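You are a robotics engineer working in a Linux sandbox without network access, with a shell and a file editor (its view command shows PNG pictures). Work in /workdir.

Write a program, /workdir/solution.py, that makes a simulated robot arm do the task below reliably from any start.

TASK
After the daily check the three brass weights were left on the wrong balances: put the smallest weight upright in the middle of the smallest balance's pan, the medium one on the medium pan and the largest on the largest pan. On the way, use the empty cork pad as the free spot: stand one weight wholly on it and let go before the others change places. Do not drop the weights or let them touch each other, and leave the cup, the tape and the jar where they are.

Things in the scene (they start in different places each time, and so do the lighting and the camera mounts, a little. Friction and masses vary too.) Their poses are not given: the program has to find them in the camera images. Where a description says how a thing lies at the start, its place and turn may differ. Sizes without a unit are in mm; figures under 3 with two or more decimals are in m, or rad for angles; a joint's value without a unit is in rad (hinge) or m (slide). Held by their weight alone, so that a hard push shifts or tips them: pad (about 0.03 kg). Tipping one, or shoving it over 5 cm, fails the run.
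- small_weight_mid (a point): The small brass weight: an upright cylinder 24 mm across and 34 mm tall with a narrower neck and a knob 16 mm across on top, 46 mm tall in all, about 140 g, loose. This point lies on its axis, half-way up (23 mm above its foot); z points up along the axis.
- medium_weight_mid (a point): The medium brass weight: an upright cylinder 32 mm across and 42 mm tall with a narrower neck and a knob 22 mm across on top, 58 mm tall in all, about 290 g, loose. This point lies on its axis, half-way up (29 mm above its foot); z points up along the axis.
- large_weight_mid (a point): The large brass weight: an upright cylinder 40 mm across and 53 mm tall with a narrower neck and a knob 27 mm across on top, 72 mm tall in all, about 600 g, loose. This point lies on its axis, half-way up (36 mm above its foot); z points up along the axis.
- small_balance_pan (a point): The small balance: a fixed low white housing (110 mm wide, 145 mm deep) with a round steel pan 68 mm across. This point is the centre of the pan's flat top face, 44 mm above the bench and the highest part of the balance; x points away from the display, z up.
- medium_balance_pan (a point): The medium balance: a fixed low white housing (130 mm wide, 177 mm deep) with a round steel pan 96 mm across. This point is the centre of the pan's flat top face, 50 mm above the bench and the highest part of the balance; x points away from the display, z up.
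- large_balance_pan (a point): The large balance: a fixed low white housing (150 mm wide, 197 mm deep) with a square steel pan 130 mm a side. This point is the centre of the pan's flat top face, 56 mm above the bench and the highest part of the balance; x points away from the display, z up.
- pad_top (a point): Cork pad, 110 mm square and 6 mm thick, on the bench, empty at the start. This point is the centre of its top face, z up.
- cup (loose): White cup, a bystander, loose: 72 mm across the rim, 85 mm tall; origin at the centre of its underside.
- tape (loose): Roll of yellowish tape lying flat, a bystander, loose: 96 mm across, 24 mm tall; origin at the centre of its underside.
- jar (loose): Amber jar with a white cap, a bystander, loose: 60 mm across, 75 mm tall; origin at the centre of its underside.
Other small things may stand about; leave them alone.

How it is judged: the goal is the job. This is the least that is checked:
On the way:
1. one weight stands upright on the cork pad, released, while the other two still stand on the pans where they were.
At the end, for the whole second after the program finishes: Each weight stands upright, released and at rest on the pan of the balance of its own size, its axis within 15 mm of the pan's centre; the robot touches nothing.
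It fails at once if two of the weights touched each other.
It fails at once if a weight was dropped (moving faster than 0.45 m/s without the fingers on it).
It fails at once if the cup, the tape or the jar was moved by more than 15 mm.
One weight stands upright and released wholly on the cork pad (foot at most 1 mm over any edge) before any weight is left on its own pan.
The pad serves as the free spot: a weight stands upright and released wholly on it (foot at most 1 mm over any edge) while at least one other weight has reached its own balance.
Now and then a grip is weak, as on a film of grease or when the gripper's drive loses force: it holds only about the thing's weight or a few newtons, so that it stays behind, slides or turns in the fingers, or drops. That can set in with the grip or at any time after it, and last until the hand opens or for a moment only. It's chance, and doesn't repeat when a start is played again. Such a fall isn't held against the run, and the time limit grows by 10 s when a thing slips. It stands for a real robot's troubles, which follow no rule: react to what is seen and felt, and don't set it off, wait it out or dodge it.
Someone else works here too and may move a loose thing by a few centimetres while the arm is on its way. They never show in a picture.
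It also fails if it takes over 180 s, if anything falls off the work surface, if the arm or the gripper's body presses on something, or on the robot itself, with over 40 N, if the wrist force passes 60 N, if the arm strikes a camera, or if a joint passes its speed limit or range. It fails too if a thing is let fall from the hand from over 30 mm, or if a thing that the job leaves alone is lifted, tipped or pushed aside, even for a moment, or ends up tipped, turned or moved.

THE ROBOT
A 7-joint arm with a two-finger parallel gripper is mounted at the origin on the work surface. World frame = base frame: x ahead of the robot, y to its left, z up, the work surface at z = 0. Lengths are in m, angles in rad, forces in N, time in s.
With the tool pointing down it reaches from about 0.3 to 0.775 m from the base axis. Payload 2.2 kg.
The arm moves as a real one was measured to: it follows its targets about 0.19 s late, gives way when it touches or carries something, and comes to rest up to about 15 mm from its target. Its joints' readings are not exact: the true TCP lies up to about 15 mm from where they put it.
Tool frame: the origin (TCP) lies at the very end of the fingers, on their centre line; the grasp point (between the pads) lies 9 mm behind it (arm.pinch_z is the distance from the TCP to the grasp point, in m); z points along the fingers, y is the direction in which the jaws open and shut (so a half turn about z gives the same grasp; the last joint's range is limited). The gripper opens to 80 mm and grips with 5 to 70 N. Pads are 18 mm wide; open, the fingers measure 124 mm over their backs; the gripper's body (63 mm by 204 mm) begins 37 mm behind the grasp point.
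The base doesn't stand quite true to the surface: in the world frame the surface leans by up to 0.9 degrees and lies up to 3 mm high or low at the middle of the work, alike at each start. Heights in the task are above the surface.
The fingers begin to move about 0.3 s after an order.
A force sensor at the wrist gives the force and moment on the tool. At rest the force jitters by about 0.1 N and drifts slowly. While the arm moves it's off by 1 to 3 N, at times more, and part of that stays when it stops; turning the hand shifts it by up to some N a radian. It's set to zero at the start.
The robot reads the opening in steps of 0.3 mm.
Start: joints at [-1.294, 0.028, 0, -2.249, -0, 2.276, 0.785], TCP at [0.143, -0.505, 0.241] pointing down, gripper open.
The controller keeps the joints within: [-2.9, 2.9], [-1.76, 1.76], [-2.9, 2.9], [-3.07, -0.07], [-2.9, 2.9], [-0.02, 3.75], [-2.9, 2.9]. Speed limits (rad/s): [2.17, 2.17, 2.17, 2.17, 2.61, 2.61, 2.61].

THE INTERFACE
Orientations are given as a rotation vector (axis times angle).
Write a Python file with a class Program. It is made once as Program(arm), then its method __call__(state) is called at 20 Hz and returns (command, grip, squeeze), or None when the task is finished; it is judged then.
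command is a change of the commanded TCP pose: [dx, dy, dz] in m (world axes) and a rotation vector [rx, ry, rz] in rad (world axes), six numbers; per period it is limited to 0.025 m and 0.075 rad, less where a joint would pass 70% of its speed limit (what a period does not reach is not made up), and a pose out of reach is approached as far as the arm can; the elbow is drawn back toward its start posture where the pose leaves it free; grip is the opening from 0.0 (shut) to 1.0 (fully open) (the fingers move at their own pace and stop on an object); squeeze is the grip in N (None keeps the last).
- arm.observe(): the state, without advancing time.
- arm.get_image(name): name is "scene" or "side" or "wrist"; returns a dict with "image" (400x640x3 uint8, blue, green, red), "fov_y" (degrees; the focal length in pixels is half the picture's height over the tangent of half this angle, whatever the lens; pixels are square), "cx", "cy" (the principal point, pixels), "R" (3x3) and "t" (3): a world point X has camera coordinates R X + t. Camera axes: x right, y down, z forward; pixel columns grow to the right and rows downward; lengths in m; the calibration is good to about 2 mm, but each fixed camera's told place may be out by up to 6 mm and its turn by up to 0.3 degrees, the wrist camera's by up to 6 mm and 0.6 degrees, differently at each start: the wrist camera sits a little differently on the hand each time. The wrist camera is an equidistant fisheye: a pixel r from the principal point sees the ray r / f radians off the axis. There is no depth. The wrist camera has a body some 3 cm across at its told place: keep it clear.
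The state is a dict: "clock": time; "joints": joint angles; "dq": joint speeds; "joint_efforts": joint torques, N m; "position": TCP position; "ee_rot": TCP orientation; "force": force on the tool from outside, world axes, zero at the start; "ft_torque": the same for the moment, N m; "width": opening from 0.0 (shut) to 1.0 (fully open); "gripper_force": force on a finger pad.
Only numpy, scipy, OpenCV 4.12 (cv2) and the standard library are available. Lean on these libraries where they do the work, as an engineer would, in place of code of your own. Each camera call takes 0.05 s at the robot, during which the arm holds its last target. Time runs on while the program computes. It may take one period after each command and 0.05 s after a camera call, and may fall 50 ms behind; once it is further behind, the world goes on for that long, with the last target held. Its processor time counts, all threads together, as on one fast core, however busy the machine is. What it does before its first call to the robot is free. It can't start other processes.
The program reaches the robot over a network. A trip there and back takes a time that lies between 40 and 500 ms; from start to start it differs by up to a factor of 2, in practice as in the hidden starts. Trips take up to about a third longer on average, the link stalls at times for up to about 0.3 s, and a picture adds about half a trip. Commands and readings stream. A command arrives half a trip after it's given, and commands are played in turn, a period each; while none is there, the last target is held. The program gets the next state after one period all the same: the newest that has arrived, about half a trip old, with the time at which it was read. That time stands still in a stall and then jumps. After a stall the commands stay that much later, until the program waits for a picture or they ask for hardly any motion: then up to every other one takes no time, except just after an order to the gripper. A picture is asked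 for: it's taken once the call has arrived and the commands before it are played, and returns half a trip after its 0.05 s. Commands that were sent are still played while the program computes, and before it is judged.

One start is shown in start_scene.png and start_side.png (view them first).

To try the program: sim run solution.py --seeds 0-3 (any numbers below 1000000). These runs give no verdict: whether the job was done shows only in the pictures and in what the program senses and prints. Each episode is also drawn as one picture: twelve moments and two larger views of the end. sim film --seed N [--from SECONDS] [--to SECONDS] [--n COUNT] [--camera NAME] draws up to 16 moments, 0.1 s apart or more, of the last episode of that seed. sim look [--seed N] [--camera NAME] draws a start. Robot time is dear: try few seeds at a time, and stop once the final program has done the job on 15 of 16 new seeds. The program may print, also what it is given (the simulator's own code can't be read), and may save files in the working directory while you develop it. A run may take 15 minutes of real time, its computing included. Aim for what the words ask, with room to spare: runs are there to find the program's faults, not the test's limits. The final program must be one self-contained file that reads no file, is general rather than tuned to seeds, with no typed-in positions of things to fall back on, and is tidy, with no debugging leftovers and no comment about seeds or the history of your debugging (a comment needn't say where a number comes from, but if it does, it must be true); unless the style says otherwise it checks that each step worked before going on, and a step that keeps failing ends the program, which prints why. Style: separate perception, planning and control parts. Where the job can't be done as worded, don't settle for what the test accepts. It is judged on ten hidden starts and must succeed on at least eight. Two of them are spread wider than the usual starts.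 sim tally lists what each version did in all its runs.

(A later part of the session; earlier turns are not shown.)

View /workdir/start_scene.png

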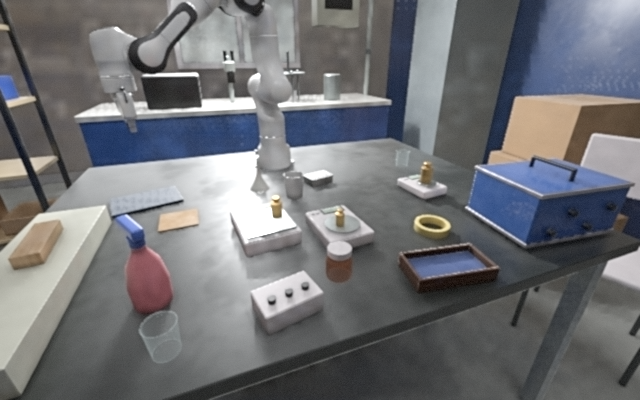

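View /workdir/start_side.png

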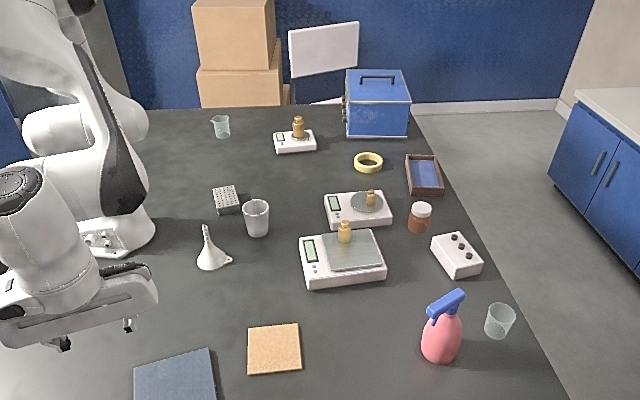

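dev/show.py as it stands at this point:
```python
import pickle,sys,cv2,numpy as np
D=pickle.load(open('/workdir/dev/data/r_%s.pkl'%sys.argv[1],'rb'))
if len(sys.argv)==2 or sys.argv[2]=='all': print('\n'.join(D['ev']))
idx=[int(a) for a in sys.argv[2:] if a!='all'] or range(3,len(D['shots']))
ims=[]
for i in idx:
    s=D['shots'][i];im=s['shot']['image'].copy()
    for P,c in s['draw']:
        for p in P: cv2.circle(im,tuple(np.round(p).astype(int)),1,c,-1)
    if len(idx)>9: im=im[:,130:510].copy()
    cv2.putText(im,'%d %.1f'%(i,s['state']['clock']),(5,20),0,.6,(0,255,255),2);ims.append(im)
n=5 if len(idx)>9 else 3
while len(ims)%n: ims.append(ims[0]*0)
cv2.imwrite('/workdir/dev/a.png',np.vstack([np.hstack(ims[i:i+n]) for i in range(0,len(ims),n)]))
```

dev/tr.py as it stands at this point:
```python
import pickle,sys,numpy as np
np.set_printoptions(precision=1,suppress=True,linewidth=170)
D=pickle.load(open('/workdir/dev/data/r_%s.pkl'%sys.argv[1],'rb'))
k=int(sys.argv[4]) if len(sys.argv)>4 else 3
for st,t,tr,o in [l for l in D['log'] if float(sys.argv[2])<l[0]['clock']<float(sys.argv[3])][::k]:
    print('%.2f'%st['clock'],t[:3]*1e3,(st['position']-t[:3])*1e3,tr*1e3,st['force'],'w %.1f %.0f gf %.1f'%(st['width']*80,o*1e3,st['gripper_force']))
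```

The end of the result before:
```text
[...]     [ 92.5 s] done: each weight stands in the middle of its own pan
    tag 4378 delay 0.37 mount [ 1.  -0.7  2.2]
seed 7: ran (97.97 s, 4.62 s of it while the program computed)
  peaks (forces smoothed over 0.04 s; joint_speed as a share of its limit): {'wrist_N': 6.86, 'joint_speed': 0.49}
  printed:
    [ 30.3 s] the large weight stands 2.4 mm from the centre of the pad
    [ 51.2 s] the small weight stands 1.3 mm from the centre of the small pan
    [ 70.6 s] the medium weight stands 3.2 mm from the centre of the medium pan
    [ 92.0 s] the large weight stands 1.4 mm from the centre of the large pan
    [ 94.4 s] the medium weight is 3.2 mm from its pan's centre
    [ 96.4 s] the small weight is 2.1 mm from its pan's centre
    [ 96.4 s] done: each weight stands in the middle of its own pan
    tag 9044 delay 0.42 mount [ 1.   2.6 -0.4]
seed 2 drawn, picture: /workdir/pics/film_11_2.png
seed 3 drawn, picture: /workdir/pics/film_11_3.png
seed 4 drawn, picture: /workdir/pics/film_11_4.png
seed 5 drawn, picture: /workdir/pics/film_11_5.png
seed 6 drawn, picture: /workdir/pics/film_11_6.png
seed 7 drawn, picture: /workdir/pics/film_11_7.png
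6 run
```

```bash
cd /workdir; python3 dev/show.py 3886 | grep -v transit; python3 dev/show.py 9167 | tail -32; python3 dev/tr.py 9167 81 87.5 4
cat > dev/maps.py <<'E'
import pickle,sys,cv2,numpy as np
R=[]
for t in sys.argv[1:]:
    D=pickle.load(open('/workdir/dev/data/r_%s.pkl'%t,'rb'))
    H=cv2.resize(cv2.applyColorMap(np.uint8(np.clip(D['paths'][0][1]/.25,0,1)*255)[::-1,::-1],cv2.COLORMAP_TURBO),None,fx=4,fy=4,interpolation=0)
    for k,(p,_) in enumerate(D['paths']):
        cv2.polylines(H,[np.int32(np.c_[(0.745-p[:,1])*400,(0.945-p[:,0])*400])],False,[(255,255,255),(0,255,255),(255,0,255),(0,255,0)][k%4],1)
    cv2.putText(H,' '.join('%.3f'%p[0,2] for p,_ in D['paths']),(150,310),0,.6,(255,255,255),1)
    R.append(np.hstack([H,D['shots'][1]['shot']['image'][60:380,150:550]]))
if len(R)%2:R.append(R[0]*0)
cv2.imwrite('/workdir/dev/b.png',np.vstack([np.hstack(R[i:i+2]) for i in range(0,len(R),2)]))
E
python3 dev/maps.py 9167 8090 3886 2729 4378 9044
```

View /workdir/dev/b.png

View /workdir/dev/a.png

```text
  8.17 yaw -1.88 [np.float64(0.1), np.float64(0.035)]
 14.91    bal small [ 449.5 -315.4   -0.6] 0.67
 14.91 #7 weight large [ 452.  -306.    43.6] 0.95 True tool [-13.9   3.8  92.9]
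 16.74    bal small [ 450.1 -315.5   -0.3] 0.67
 16.74 #8 weight large [ 452.3 -306.6   43.6] 0.95 True tool [-0.7  1.5 96.1]
 19.27 #9 weight large [ 453.2 -305.1   43.6] 0.97 True tool [-1.6 -0.6 34.3]
 20.28 carry z 0.107 26
 21.40 #10 held [-1.7  0.  33.4] [-1.8 -0.4 35.3] [ -0.6   0.5 -57. ]
 25.11    pad [705.4 -51.9   5.5] 1.0
 25.11 #11 held [-1.7  0.  33.4] [-2.1 -0.5 35. ] [ -0.2   0.  -57. ]
 30.05    pad [705.7 -54.3   4.6] 1.0
 30.05 #12 weight large [706.6 -58.2  10.2] 0.92 True tool [  5.7   7.  106.4]
 30.05 *** the large weight stands 4.0 mm from the centre of the pad
 30.05 yaw -1.67 [np.float64(0.08), np.float64(0.1)]
 33.02    bal medium [559.9  99.5   2.4] 0.78
 33.02 #13 weight small [572.5  87.1  52. ] 0.94 True tool [-12.3  -9.4  72.9]
 34.17    bal medium [560.   99.4   2.5] 0.79
 34.17 #14 weight small [572.2  86.6  52.1] 0.92 True tool [ 0.2  3.1 70.2]
 35.82 #15 weight small [571.9  89.4  51.7] 0.96 True tool [-3.2  1.1 13.2]
 37.95 #16 weight small [571.9  88.9  52.1] 0.96 True tool [ 0.7  2.1 12.5]
 39.01 carry z 0.095 42
 40.12 #17 held [ 1.   0.  12.1] [ 0.7 -0.2 12.5] [  0.1  -0.1 -57. ]
 43.83    bal small [ 450.6 -314.2    0. ] 0.86
 43.83 #18 held [ 1.   0.  12.1] [ 0.8 -0.1 12.4] [  0.1  -0.2 -57. ]
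 48.12    bal small [ 449.9 -315.1   -0.2] 0.8
 48.12 #19 weight small [ 450.8 -317.1   43.5] 0.92 True tool [ 0.   8.2 77.7]
 48.12 *** the small weight stands 2.1 mm from the centre of the small pan
 48.12 yaw -0.29 [np.float64(0.1), np.float64(0.1)]
 52.67    bal large [447.9 442.2   4.2] 0.83
 52.67 #20 weight medium [459.7 440.4  60.3] 0.94 True tool [-3.5 -4.8 80.4]
 53.41    bal large [448.1 442.3   4.4] 0.82
 53.41 #21 weight medium [459.7 440.5  60.4] 0.94 True tool [ 1.3 -2.7 82.4]
 55.90 #22 weight medium [457.4 442.1  60. ] 0.96 True tool [-2.7 -0.7 22.4]
 56.92 carry z 0.112 35
 58.32 #23 held [-2.8  0.  21.6] [-3.3 -0.3 22.5] [ -0.1   0.3 -57. ]
 62.20    bal medium [559.2 100.2   2.8] 0.96
 62.20 #24 held [-2.8  0.  21.6] [-3.4 -0.4 22.6] [ -0.  -0. -57.]
 66.57    bal medium [558.9  98.7   2.6] 0.85
 66.57 #25 weight medium [561.9  97.9  52. ] 0.93 True tool [-5.9  5.2 91.7]
 66.57 *** the medium weight stands 3.1 mm from the centre of the medium pan
 66.57 yaw 3.18 [np.float64(0.044), np.float64(0.1)]
 72.47    pad [705.3 -55.2   4.1] 1.0
 72.47 #26 weight large [707.1 -58.5   9.7] 0.89 True tool [ 3.3  3.  95.9]
 74.54 #27 weight large [707.3 -56.3   9.5] 0.95 True tool [-2.   1.6 32.7]
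 75.57 carry z 0.123 54
 77.65 #28 held [-1.6  0.  32.5] [-2.4 -1.1 33.5] [  0.1   0.9 -57. ]
 82.02    bal large [448.  442.4   4.5] 0.96
 82.02 #29 held [-1.6  0.  32.5] [-3.2 -1.1 36.2] [ -0.2   0.8 -57. ]
 86.84    bal large [450.1 440.8   6. ] 0.92
 86.84 #30 weight large [451.8 441.3  61.3] 0.89 True tool [  0.2  -7.1 105.1]
 86.84 *** the large weight stands 2.8 mm from the centre of the large pan
 89.01    bal medium [560.7  95.7   3.4] 0.91
 89.01 #31 weight medium [566.4  95.2  52.9] 0.88 True tool [ -9.5  -1.9 131.2]
 89.01 *** the medium weight is 5.8 mm from its pan's centre
 91.58    bal small [ 448.6 -317.9    0.3] 0.97
 91.58 #32 weight small [ 452.  -321.8   44. ] 0.87 True tool [ -6.3  -9.6 129. ]
 91.58 *** the small weight is 4.7 mm from its pan's centre
 91.58 *** done: each weight stands in the middle of its own pan
 48.27 transit 0.249
 55.21    bal large [526.  368.2   5.1] 0.69
 55.21 #20 weight medium [546.4 390.5  60.6] 0.96 True tool [ 6.1  1.9 88.1]
 58.17 #21 weight medium [545.2 392.2  61.5] 0.91 True tool [ 1.6  1.2 20. ]
 59.25 carry z 0.11 30
 60.49 #22 held [ 2.6  0.  19.3] [ 1.6  0.  22.1] [ -0.1   0.2 -57. ]
 63.81    bal medium [657.8 103.2   3.7] 0.75
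 63.81 #23 held [ 2.6  0.  19.3] [ 2.8  0.3 19. ] [  0.   -0.2 -57. ]
 68.21    bal medium [658.4 101.4   4.7] 0.7
 68.21 #24 weight medium [658.  103.1  54. ] 0.95 True tool [11.8 -4.9 91.3]
 68.21 *** the medium weight stands 1.3 mm from the centre of the medium pan
 68.21 yaw 0.61 [np.float64(0.1), np.float64(0.06)]
 68.21 transit 0.137
 72.66    pad [ 493.7 -342.     2.8] 1.0
 72.66 #25 weight large [ 494.7 -342.3    8.2] 0.89 True tool [-0.9  2.6 99.1]
 74.58 #26 weight large [ 495.2 -340.7    8. ] 0.96 True tool [ 1.4 -2.4 34.2]
 75.64 carry z 0.125 72
 77.49 #27 held [ 0.6  0.  33.7] [ 0.1  0.4 36.5] [ -0.3  -1.1 -57. ]
 82.25    bal large [524.9 368.5   5.8] 0.67
 82.25 #28 held [ 0.6  0.  33.7] [ 0.4  0.4 35.8] [ -0.1  -0.4 -57. ]
 87.26    bal large [526.  367.1   6.1] 0.66
 87.26 #29 weight large [530.6 370.   62. ] 0.95 True tool [ -2.2   2.6 106.2]
 87.26 *** the large weight stands 6.0 mm from the centre of the large pan
 87.26 transit 0.221
 90.18    bal medium [659.   98.9   4.3] 0.64
 90.18 #30 weight medium [656.4 100.5  54.2] 0.95 True tool [  0.8   4.3 132.8]
 90.18 *** the medium weight is 2.8 mm from its pan's centre
 90.18 transit 0.137
 92.20    bal small [ 616.2 -235.4    2.5] 0.47
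 92.20 #31 weight small [ 616.3 -235.5   44.6] 0.93 True tool [  1.2   7.5 131.3]
 92.20 *** the small weight is 3.6 mm from its pan's centre
 92.20 *** done: each weight stands in the middle of its own pan
81.04 [529.5 313.7 124.8] [ -3.7 -84.    4. ] [  7.3   2.1   8.6 -10.7 -11.2 -10. ] [-0.5 -0.  -6.4] w 38.7 0 gf 45.0
81.23 [527.3 349.7 124.8] [  0.  -82.5   2.5] [  7.9   2.1   7.8 -11.9  -6.2 -10.2] [-0.1 -0.2 -5.5] w 38.7 0 gf 45.0
81.43 [525.5 366.7 124.8] [  2.5 -59.9   1.2] [  7.9   2.1   7.3 -13.2  -3.7 -10.3] [ 0.2  0.7 -5.7] w 38.7 0 gf 45.0
81.62 [525.1 368.1 124.8] [  1.6 -25.2  -0.1] [  7.9   2.1   7.2 -14.8  -3.5 -10.7] [ 0.5  2.2 -6.5] w 38.7 0 gf 45.0
81.84 [524.8 367.9 124.8] [ 0.8 -1.1 -2.5] [  7.9   2.1   7.7 -16.1  -4.4 -11.5] [-0.5  1.3 -6.8] w 38.7 0 gf 45.0
82.34 [524.7 367.9 123.3] [ 6.  -2.6 -2.9] [  7.    2.4   8.8 -15.   -4.4 -11.8] [-0.5  0.6 -6.4] w 38.7 0 gf 45.0
82.55 [524.1 368.2 112.5] [ 6.4 -2.4  7.9] [  5.5   3.    9.  -12.4  -3.5 -11.7] [-0.3  0.4 -6.3] w 38.7 0 gf 45.0
82.74 [523.6 368.5 104. ] [ 6.5 -2.6 15.5] [  3.9   3.6   9.   -9.1  -2.2 -11.9] [ 0.   0.1 -5.9] w 38.7 0 gf 45.0
82.94 [523.5 368.5 103.5] [ 3.7 -3.2  8.1] [  2.8   4.2   9.   -3.8  -2.2 -12.9] [-0.6  0.7 -6.1] w 38.7 0 gf 45.0
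83.14 [523.5 368.5 103.5] [ 0.3 -3.5 -0.5] [  2.6   5.1   9.1   4.   -5.5 -14. ] [-0.8  0.8 -6.8] w 38.7 0 gf 45.0
83.35 [523.5 368.5 103.5] [ 0.2 -2.  -1.5] [  2.6   5.9   9.5  11.6  -9.9 -14.2] [-0.4  0.8 -6.7] w 38.7 0 gf 45.0
83.54 [523.5 368.5 102.7] [ 1.1 -0.3 -0.1] [  2.6   6.    9.6  13.2 -10.9 -14.1] [-0.1  0.8 -6.4] w 38.7 0 gf 45.0
83.72 [523.5 368.5  99.5] [1.9 1.  3.5] [  2.6   6.    9.6  13.2 -10.9 -14.1] [-0.5  0.7 -6.2] w 38.7 0 gf 45.0
83.91 [523.5 368.5  96. ] [2.  1.2 7. ] [  2.6   6.    9.6  13.2 -10.9 -14.1] [-0.4  0.5 -6.2] w 38.7 0 gf 45.0
84.14 [523.5 368.5  92.5] [1.9 1.2 8.2] [  2.6   6.    9.6  13.2 -10.9 -14.1] [-0.3  0.6 -6.1] w 38.7 0 gf 45.0
84.35 [523.5 368.5  88.9] [1.8 1.2 8.8] [  2.6   6.    9.6  13.2 -10.9 -14.1] [-0.7  0.2 -2.7] w 38.7 0 gf 45.0
84.53 [523.5 368.5  85.4] [ 2.2  1.6 12.3] [  2.6   6.    9.6  13.2 -10.9 -14.1] [-0.6  0.3 -3.3] w 38.7 0 gf 45.0
84.74 [523.5 368.5  81.8] [ 2.7  2.  15.7] [  2.6   6.    9.6  13.2 -10.9 -14.1] [-1.1  0.  -1.6] w 38.7 0 gf 45.0
84.95 [523.5 368.5  97.5] [ 3.1  2.3 -0. ] [  2.6   6.    0.   13.2 -10.9 -14.1] [-1.2 -0.3  0.4] w 38.7 76 gf 45.0
85.14 [523.5 368.5  97.5] [ 3.5  2.7 -0.1] [  2.6   6.    0.   13.2 -10.9 -14.1] [-1.5 -0.3  2.1] w 38.7 76 gf 45.0
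85.34 [523.5 368.5  97.5] [ 3.6  2.7 -0.1] [  2.6   6.    0.   13.2 -10.9 -14.1] [-1.4 -0.3  1.9] w 38.7 76 gf 45.0
85.55 [523.5 368.5  97.5] [ 3.7  2.9 -0.1] [  2.6   6.    0.   13.2 -10.9 -14.1] [-0.3  0.3  0.1] w 50.5 76 gf 0.0
85.75 [523.5 368.5  97.5] [ 3.8  2.9 -0.1] [  2.6   6.    0.   13.2 -10.9 -14.1] [-0.2  0.5 -0.2] w 70.1 76 gf 0.0
85.95 [523.5 368.5 101.6] [ 3.8  2.8 -4.2] [ 1.8  5.4  0.  14.1 -9.8 -9.8] [-0.   0.5 -0.2] w 75.9 76 gf 0.0
86.14 [523.5 368.5 124.8] [  3.8   2.9 -27.5] [ 0.7  4.6  0.1 15.2 -8.4 -4.2] [-0.3  0.5  0. ] w 75.9 76 gf 0.0
86.34 [523.5 368.5 155.8] [  3.9   3.1 -57.8] [-0.3  3.8  0.1 16.2 -7.1  0.9] [ 0.1  0.5 -0.6] w 75.9 76 gf 0.0
86.55 [523.5 368.5 168.2] [  7.5   5.6 -55.2] [-2.   2.5  0.1 15.  -3.4  4.6] [ 0.4  0.3 -0.4] w 75.9 76 gf 0.0
86.73 [523.5 368.5 168.8] [  8.2   5.8 -26.9] [-4.3  0.9  0.1 11.6  3.2  6.9] [-0.3 -0.1  0.8] w 75.9 76 gf 0.0
86.95 [523.5 368.5 169. ] [ 7.2  4.9 -2. ] [-6.4 -0.6  0.1  7.6 10.4  8.1] [0.  0.7 0.5] w 75.9 76 gf 0.0
```

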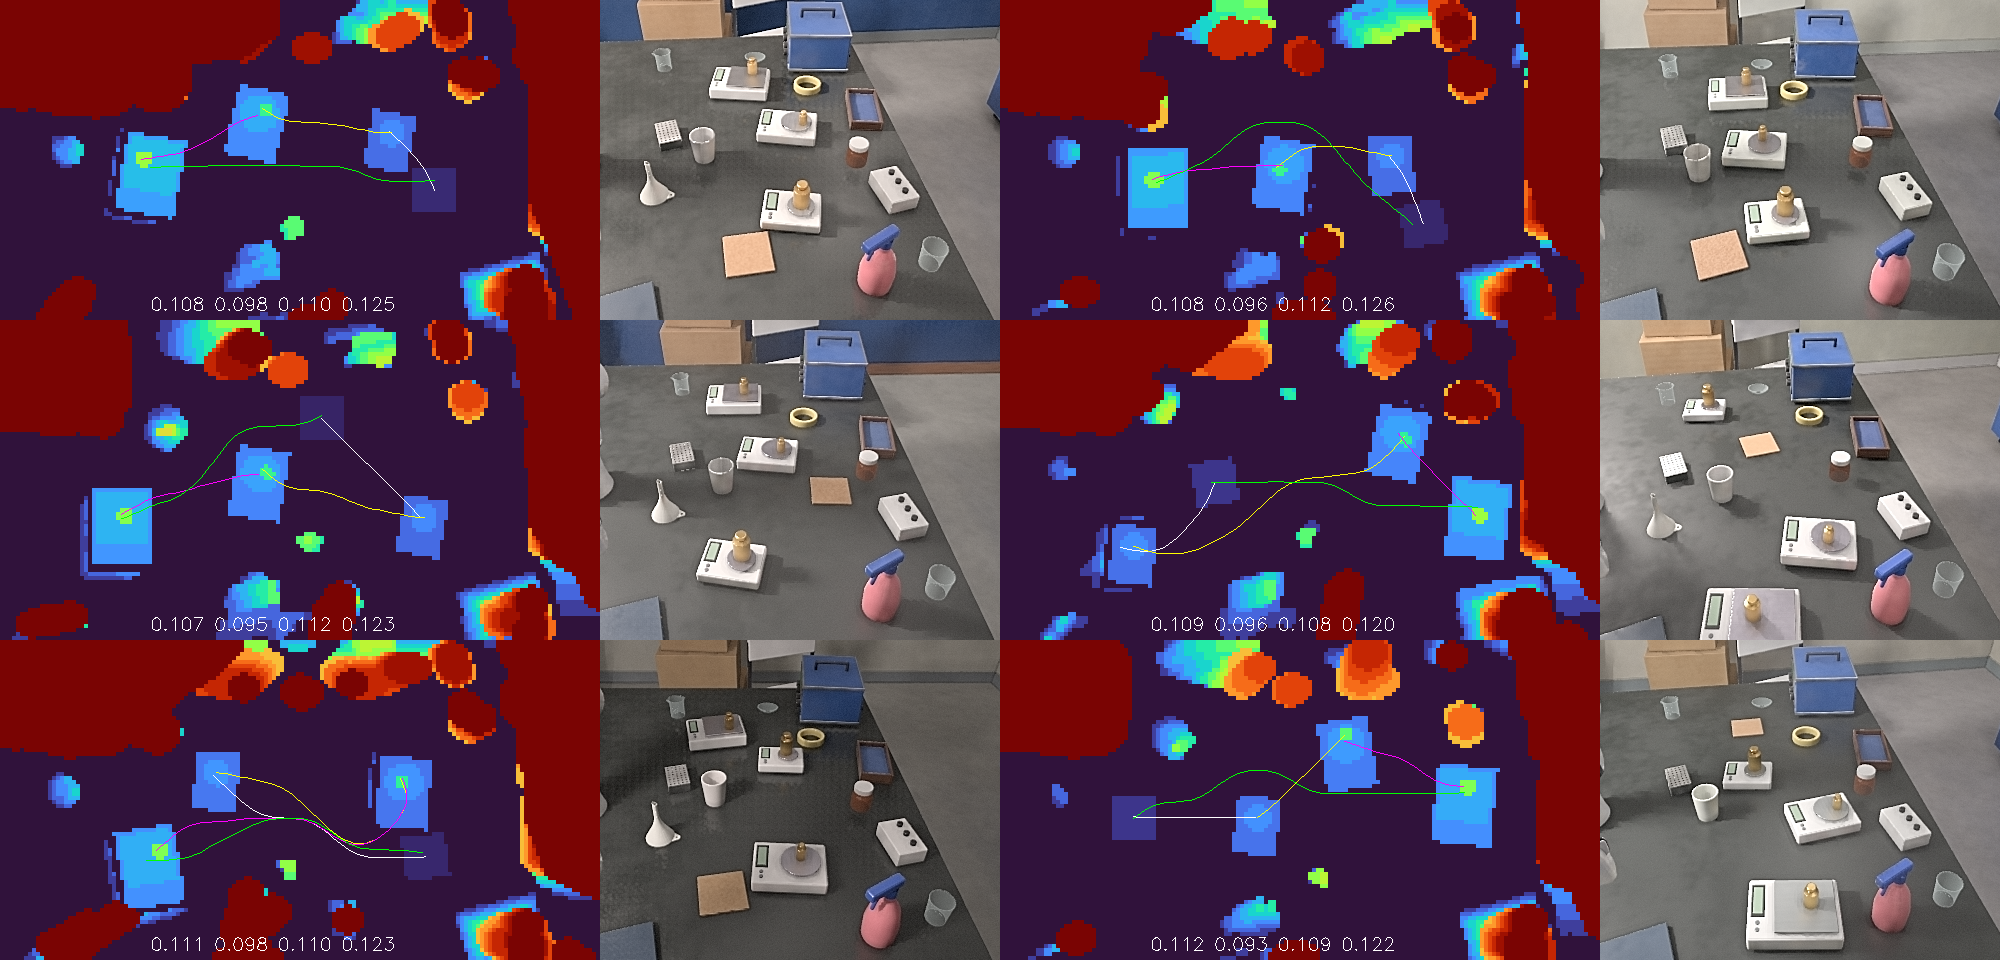

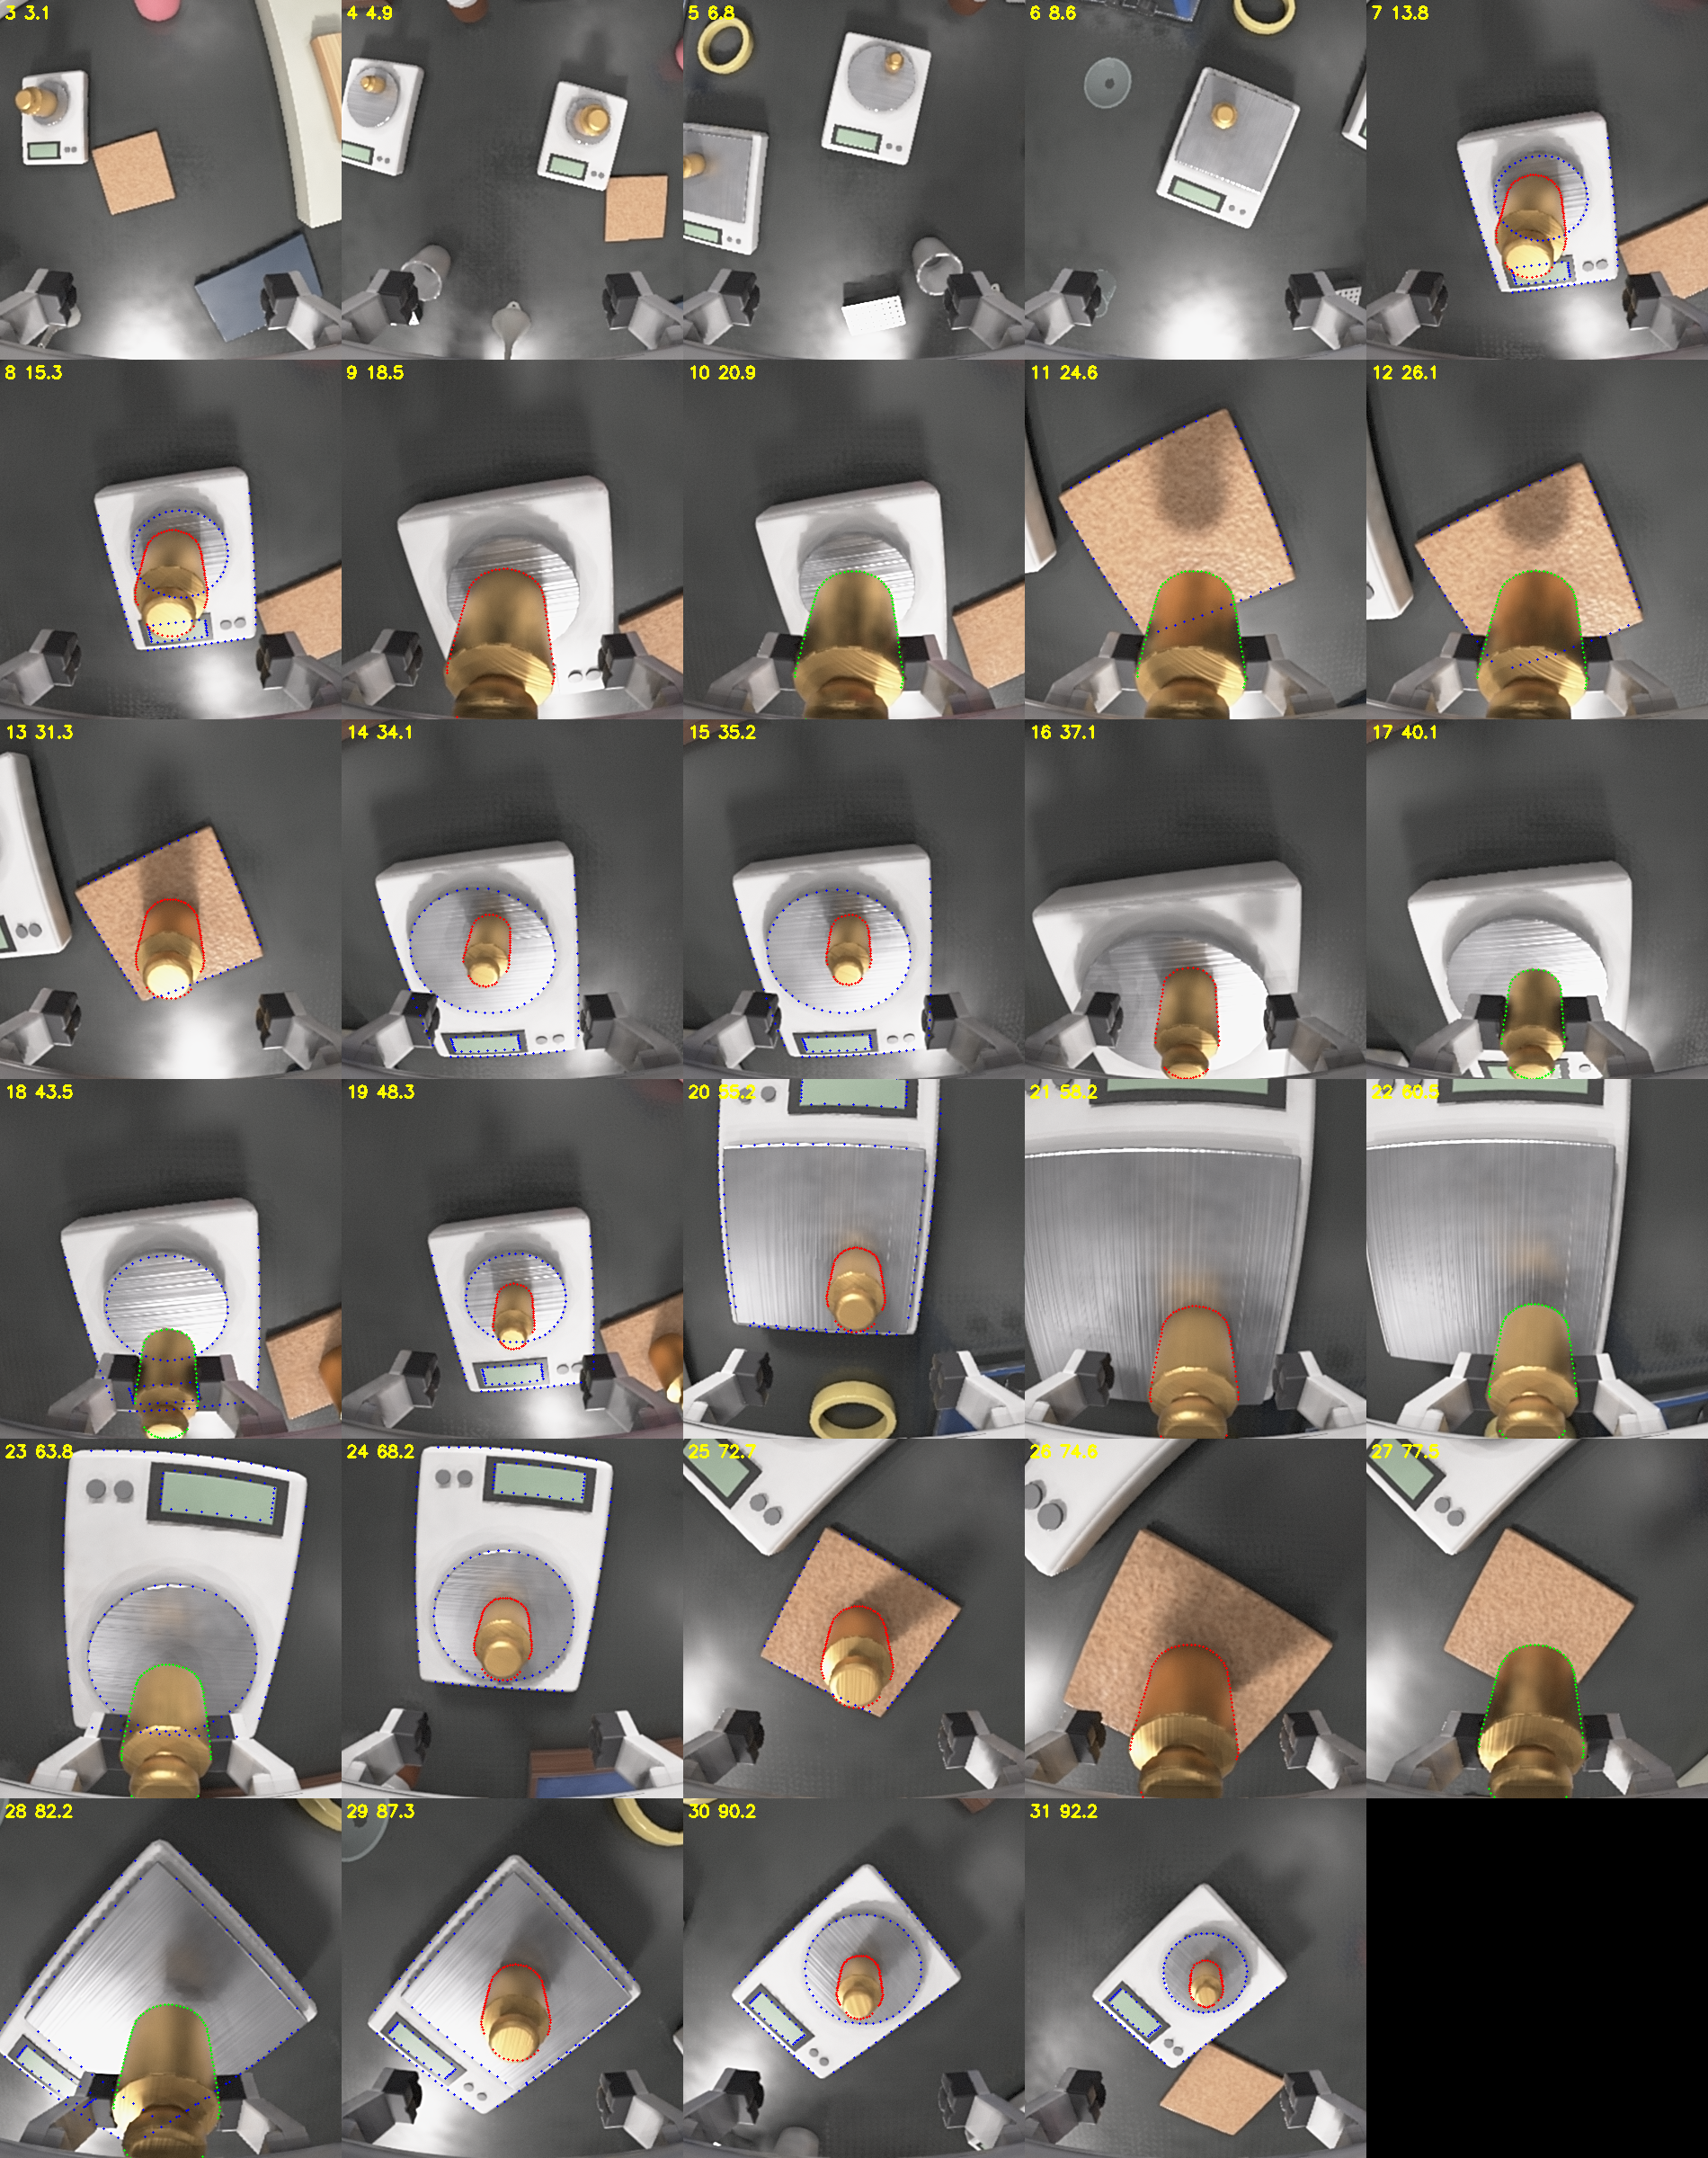

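```bash
cd /workdir; cat > dev/ik.py <<'E'
import numpy as np
from scipy.spatial.transform import Rotation as Ro
DH=[(0,.333,0),(0,0,-1),(0,.316,1),(.0825,0,1),(-.0825,.384,-1),(0,0,1),(.088,0,1)]
def fk(q):
    T=np.eye(4);Z=[];O=[]
    for (a,d,al),t in zip(DH,q):
        al*=np.pi/2;c,s,ca,sa=np.cos(t),np.sin(t),np.cos(al),np.sin(al)
        T=T@np.array([[c,-s,0,a],[s*ca,c*ca,-sa,-sa*d],[s*sa,c*sa,ca,ca*d],[0,0,0,1]]);Z.append(T[:3,2]);O.append(T[:3,3])
    p=T[:3,3]+T[:3,2]*.2192;R=T[:3,:3]@Ro.from_euler('z',-np.pi/4).as_matrix();Z=np.array(Z)
    return p,R,np.vstack([np.cross(Z,p-np.array(O)).T,Z.T]),np.array(O)
q0=np.array([-1.294,.028,0,-2.249,0,2.276,.785]);print(fk(q0)[0])
lo=np.array([-2.9,-1.76,-2.9,-3.07,-2.9,-.02,-2.9]);hi=np.array([2.9,1.76,2.9,-.07,2.9,3.75,2.9])
def go(q,p,yaw,pitch,n=4):
    R=Ro.from_euler('xyz',(np.pi,-pitch,yaw)).as_matrix()
    for i in range(n):
        pp,RR,J,O=fk(q);e=np.r_[p-pp,Ro.from_matrix(R@RR.T).as_rotvec()];Ji=J.T@np.linalg.inv(J@J.T+1e-4*np.eye(6))
        q=q+np.clip(Ji@e+(np.eye(7)-Ji@J)@(q0-q)*.05,-.3,.3)
    return q,np.linalg.norm(e),O
for pitch in (-.6,.85):
  print('pitch',pitch,' yaw:',np.arange(-1.8,3.4,.4).round(1))
  for r in (.4,.45,.5,.55,.6,.65,.7):
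    row=''
    for yaw in np.arange(-1.8,3.4,.4):
        q=np.array([0,.4,0,-2.2,0,2.6,.785-yaw]);p=np.array([r,0,.03]);q,e,O=go(q,p,yaw,0,15);m=9;jump=0
        for t in np.linspace(0,pitch,15):
            qq=q;q,e,O=go(q,p,yaw,t);m=min(m,(q-lo).min(),(hi-q).min());jump=max(jump,abs(q-qq).max()/abs(pitch/14))
        row+=' %5.2f/%3.1f/%.2f'%(m if e<.01 else -9,jump,O[5][2])
    print(r,row)
E
python3 dev/ik.py
```

```text
[ 0.14341291 -0.50481696  0.24085027]
pitch -0.6  yaw: [-1.8 -1.4 -1.  -0.6 -0.2  0.2  0.6  1.   1.4  1.8  2.2  2.6  3. ]
0.4   0.35/2.5/0.25  0.38/2.5/0.25  0.38/2.4/0.25  0.38/2.0/0.26  0.38/1.6/0.26  0.38/1.7/0.26  0.39/1.5/0.26  0.39/1.9/0.26  0.40/2.6/0.26  0.40/3.2/0.26  0.41/3.7/0.26  0.42/4.1/0.25  0.24/5.1/0.25
0.45   0.33/2.1/0.25  0.53/1.9/0.25  0.53/1.9/0.25  0.54/1.6/0.26  0.54/1.6/0.26  0.54/1.6/0.26  0.54/1.5/0.26  0.55/1.8/0.26  0.55/2.3/0.26  0.56/2.8/0.25  0.56/3.1/0.25  0.55/3.3/0.25  0.33/4.6/0.25
0.5   0.33/1.8/0.24  0.68/1.6/0.25  0.70/1.5/0.25  0.70/1.3/0.25  0.70/1.5/0.26  0.71/1.6/0.26  0.71/1.5/0.26  0.71/1.6/0.26  0.72/2.1/0.26  0.72/2.5/0.25  0.72/2.7/0.25  0.69/2.9/0.25  0.44/4.2/0.24
0.55   0.32/1.5/0.24  0.68/1.3/0.24  0.87/1.3/0.25  0.88/1.3/0.25  0.88/1.6/0.26  0.88/1.6/0.26  0.88/1.5/0.26  0.89/1.5/0.26  0.89/1.9/0.25  0.90/2.2/0.25  0.86/2.4/0.25  0.84/2.7/0.24  0.55/4.2/0.24
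0.6   0.32/1.3/0.24  0.68/1.1/0.24  0.91/1.1/0.25  0.83/1.4/0.25  0.78/1.6/0.26  0.79/1.6/0.26  0.84/1.5/0.26  0.92/1.4/0.26  1.00/1.7/0.25  1.08/2.0/0.25  1.02/2.2/0.24  0.96/2.5/0.24  0.69/4.2/0.23
0.65   0.32/1.1/0.23  0.69/0.9/0.24  0.77/1.1/0.25  0.65/1.7/0.25  0.56/2.6/0.26  0.57/2.6/0.26  0.66/1.7/0.26  0.78/1.2/0.25  0.89/1.5/0.25  0.98/1.8/0.24  0.97/1.9/0.24  0.95/2.4/0.23  0.74/4.4/0.23
0.7   0.32/1.0/0.23  0.69/0.8/0.24  0.56/1.6/0.24 -9.00/3.8/0.22 -9.00/6.6/0.29 -9.00/6.5/0.30 -9.00/3.8/0.23  0.58/1.6/0.25  0.75/1.4/0.24  0.86/1.6/0.24  0.85/1.7/0.23  0.83/2.4/0.22  0.71/4.6/0.21
pitch 0.85  yaw: [-1.8 -1.4 -1.  -0.6 -0.2  0.2  0.6  1.   1.4  1.8  2.2  2.6  3. ]
0.4  -0.72/2.5/0.24 -0.18/2.7/0.22  0.29/3.7/0.15 -0.53/3.9/0.11 -0.76/2.9/0.11 -0.64/1.8/0.12 -0.23/1.4/0.12  0.33/2.1/0.14  0.38/2.7/0.18  0.40/2.9/0.20  0.41/2.9/0.21  0.42/2.6/0.22  0.42/2.2/0.23
0.45  -0.63/1.8/0.24 -0.63/1.9/0.24  0.42/3.1/0.15 -0.36/3.4/0.11 -0.60/2.5/0.11 -0.51/1.8/0.11 -0.13/1.3/0.12  0.46/1.8/0.14  0.54/2.3/0.18  0.56/2.4/0.20  0.56/2.4/0.21  0.57/2.1/0.23  0.58/1.8/0.23
0.5  -0.53/1.5/0.23 -0.52/1.7/0.23  0.44/2.6/0.16 -0.16/3.1/0.11 -0.46/2.4/0.11 -0.39/1.7/0.11 -0.03/1.3/0.12  0.58/1.7/0.15  0.56/2.0/0.18  0.64/2.1/0.20  0.69/2.0/0.21  0.70/1.7/0.23  0.71/1.8/0.23
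0.55  -0.42/1.3/0.23 -0.40/1.4/0.23  0.35/2.3/0.18  0.05/2.9/0.11 -0.33/2.3/0.11 -0.28/1.7/0.11  0.08/1.3/0.12  0.54/1.5/0.15  0.54/1.7/0.18  0.62/1.8/0.20  0.64/1.7/0.22  0.62/1.5/0.23  0.61/1.8/0.24
0.6  -0.32/1.1/0.22 -0.28/1.3/0.22  0.27/1.9/0.19  0.21/2.7/0.12 -0.20/2.2/0.11 -0.16/1.7/0.11  0.20/1.3/0.12  0.51/1.3/0.15  0.53/1.5/0.18  0.58/1.5/0.20  0.56/1.4/0.22  0.49/1.8/0.23  0.41/3.1/0.24
0.65  -0.22/0.9/0.22 -0.15/1.1/0.22  0.16/1.4/0.20  0.32/2.6/0.13 -0.07/2.1/0.11 -0.05/1.6/0.11  0.32/1.3/0.12  0.48/1.2/0.15  0.51/1.3/0.18  0.53/1.3/0.20  0.44/1.6/0.22 -9.00/3.3/0.19 -9.00/4.9/0.17
0.7  -0.11/0.9/0.21 -0.03/0.9/0.21  0.14/1.2/0.20  0.42/2.4/0.14  0.06/2.0/0.11  0.06/1.6/0.11  0.43/1.3/0.12  0.45/1.0/0.16  0.48/1.1/0.19  0.43/1.1/0.20 -9.00/4.8/0.14 -9.00/5.4/0.16 -9.00/3.3/0.17
```

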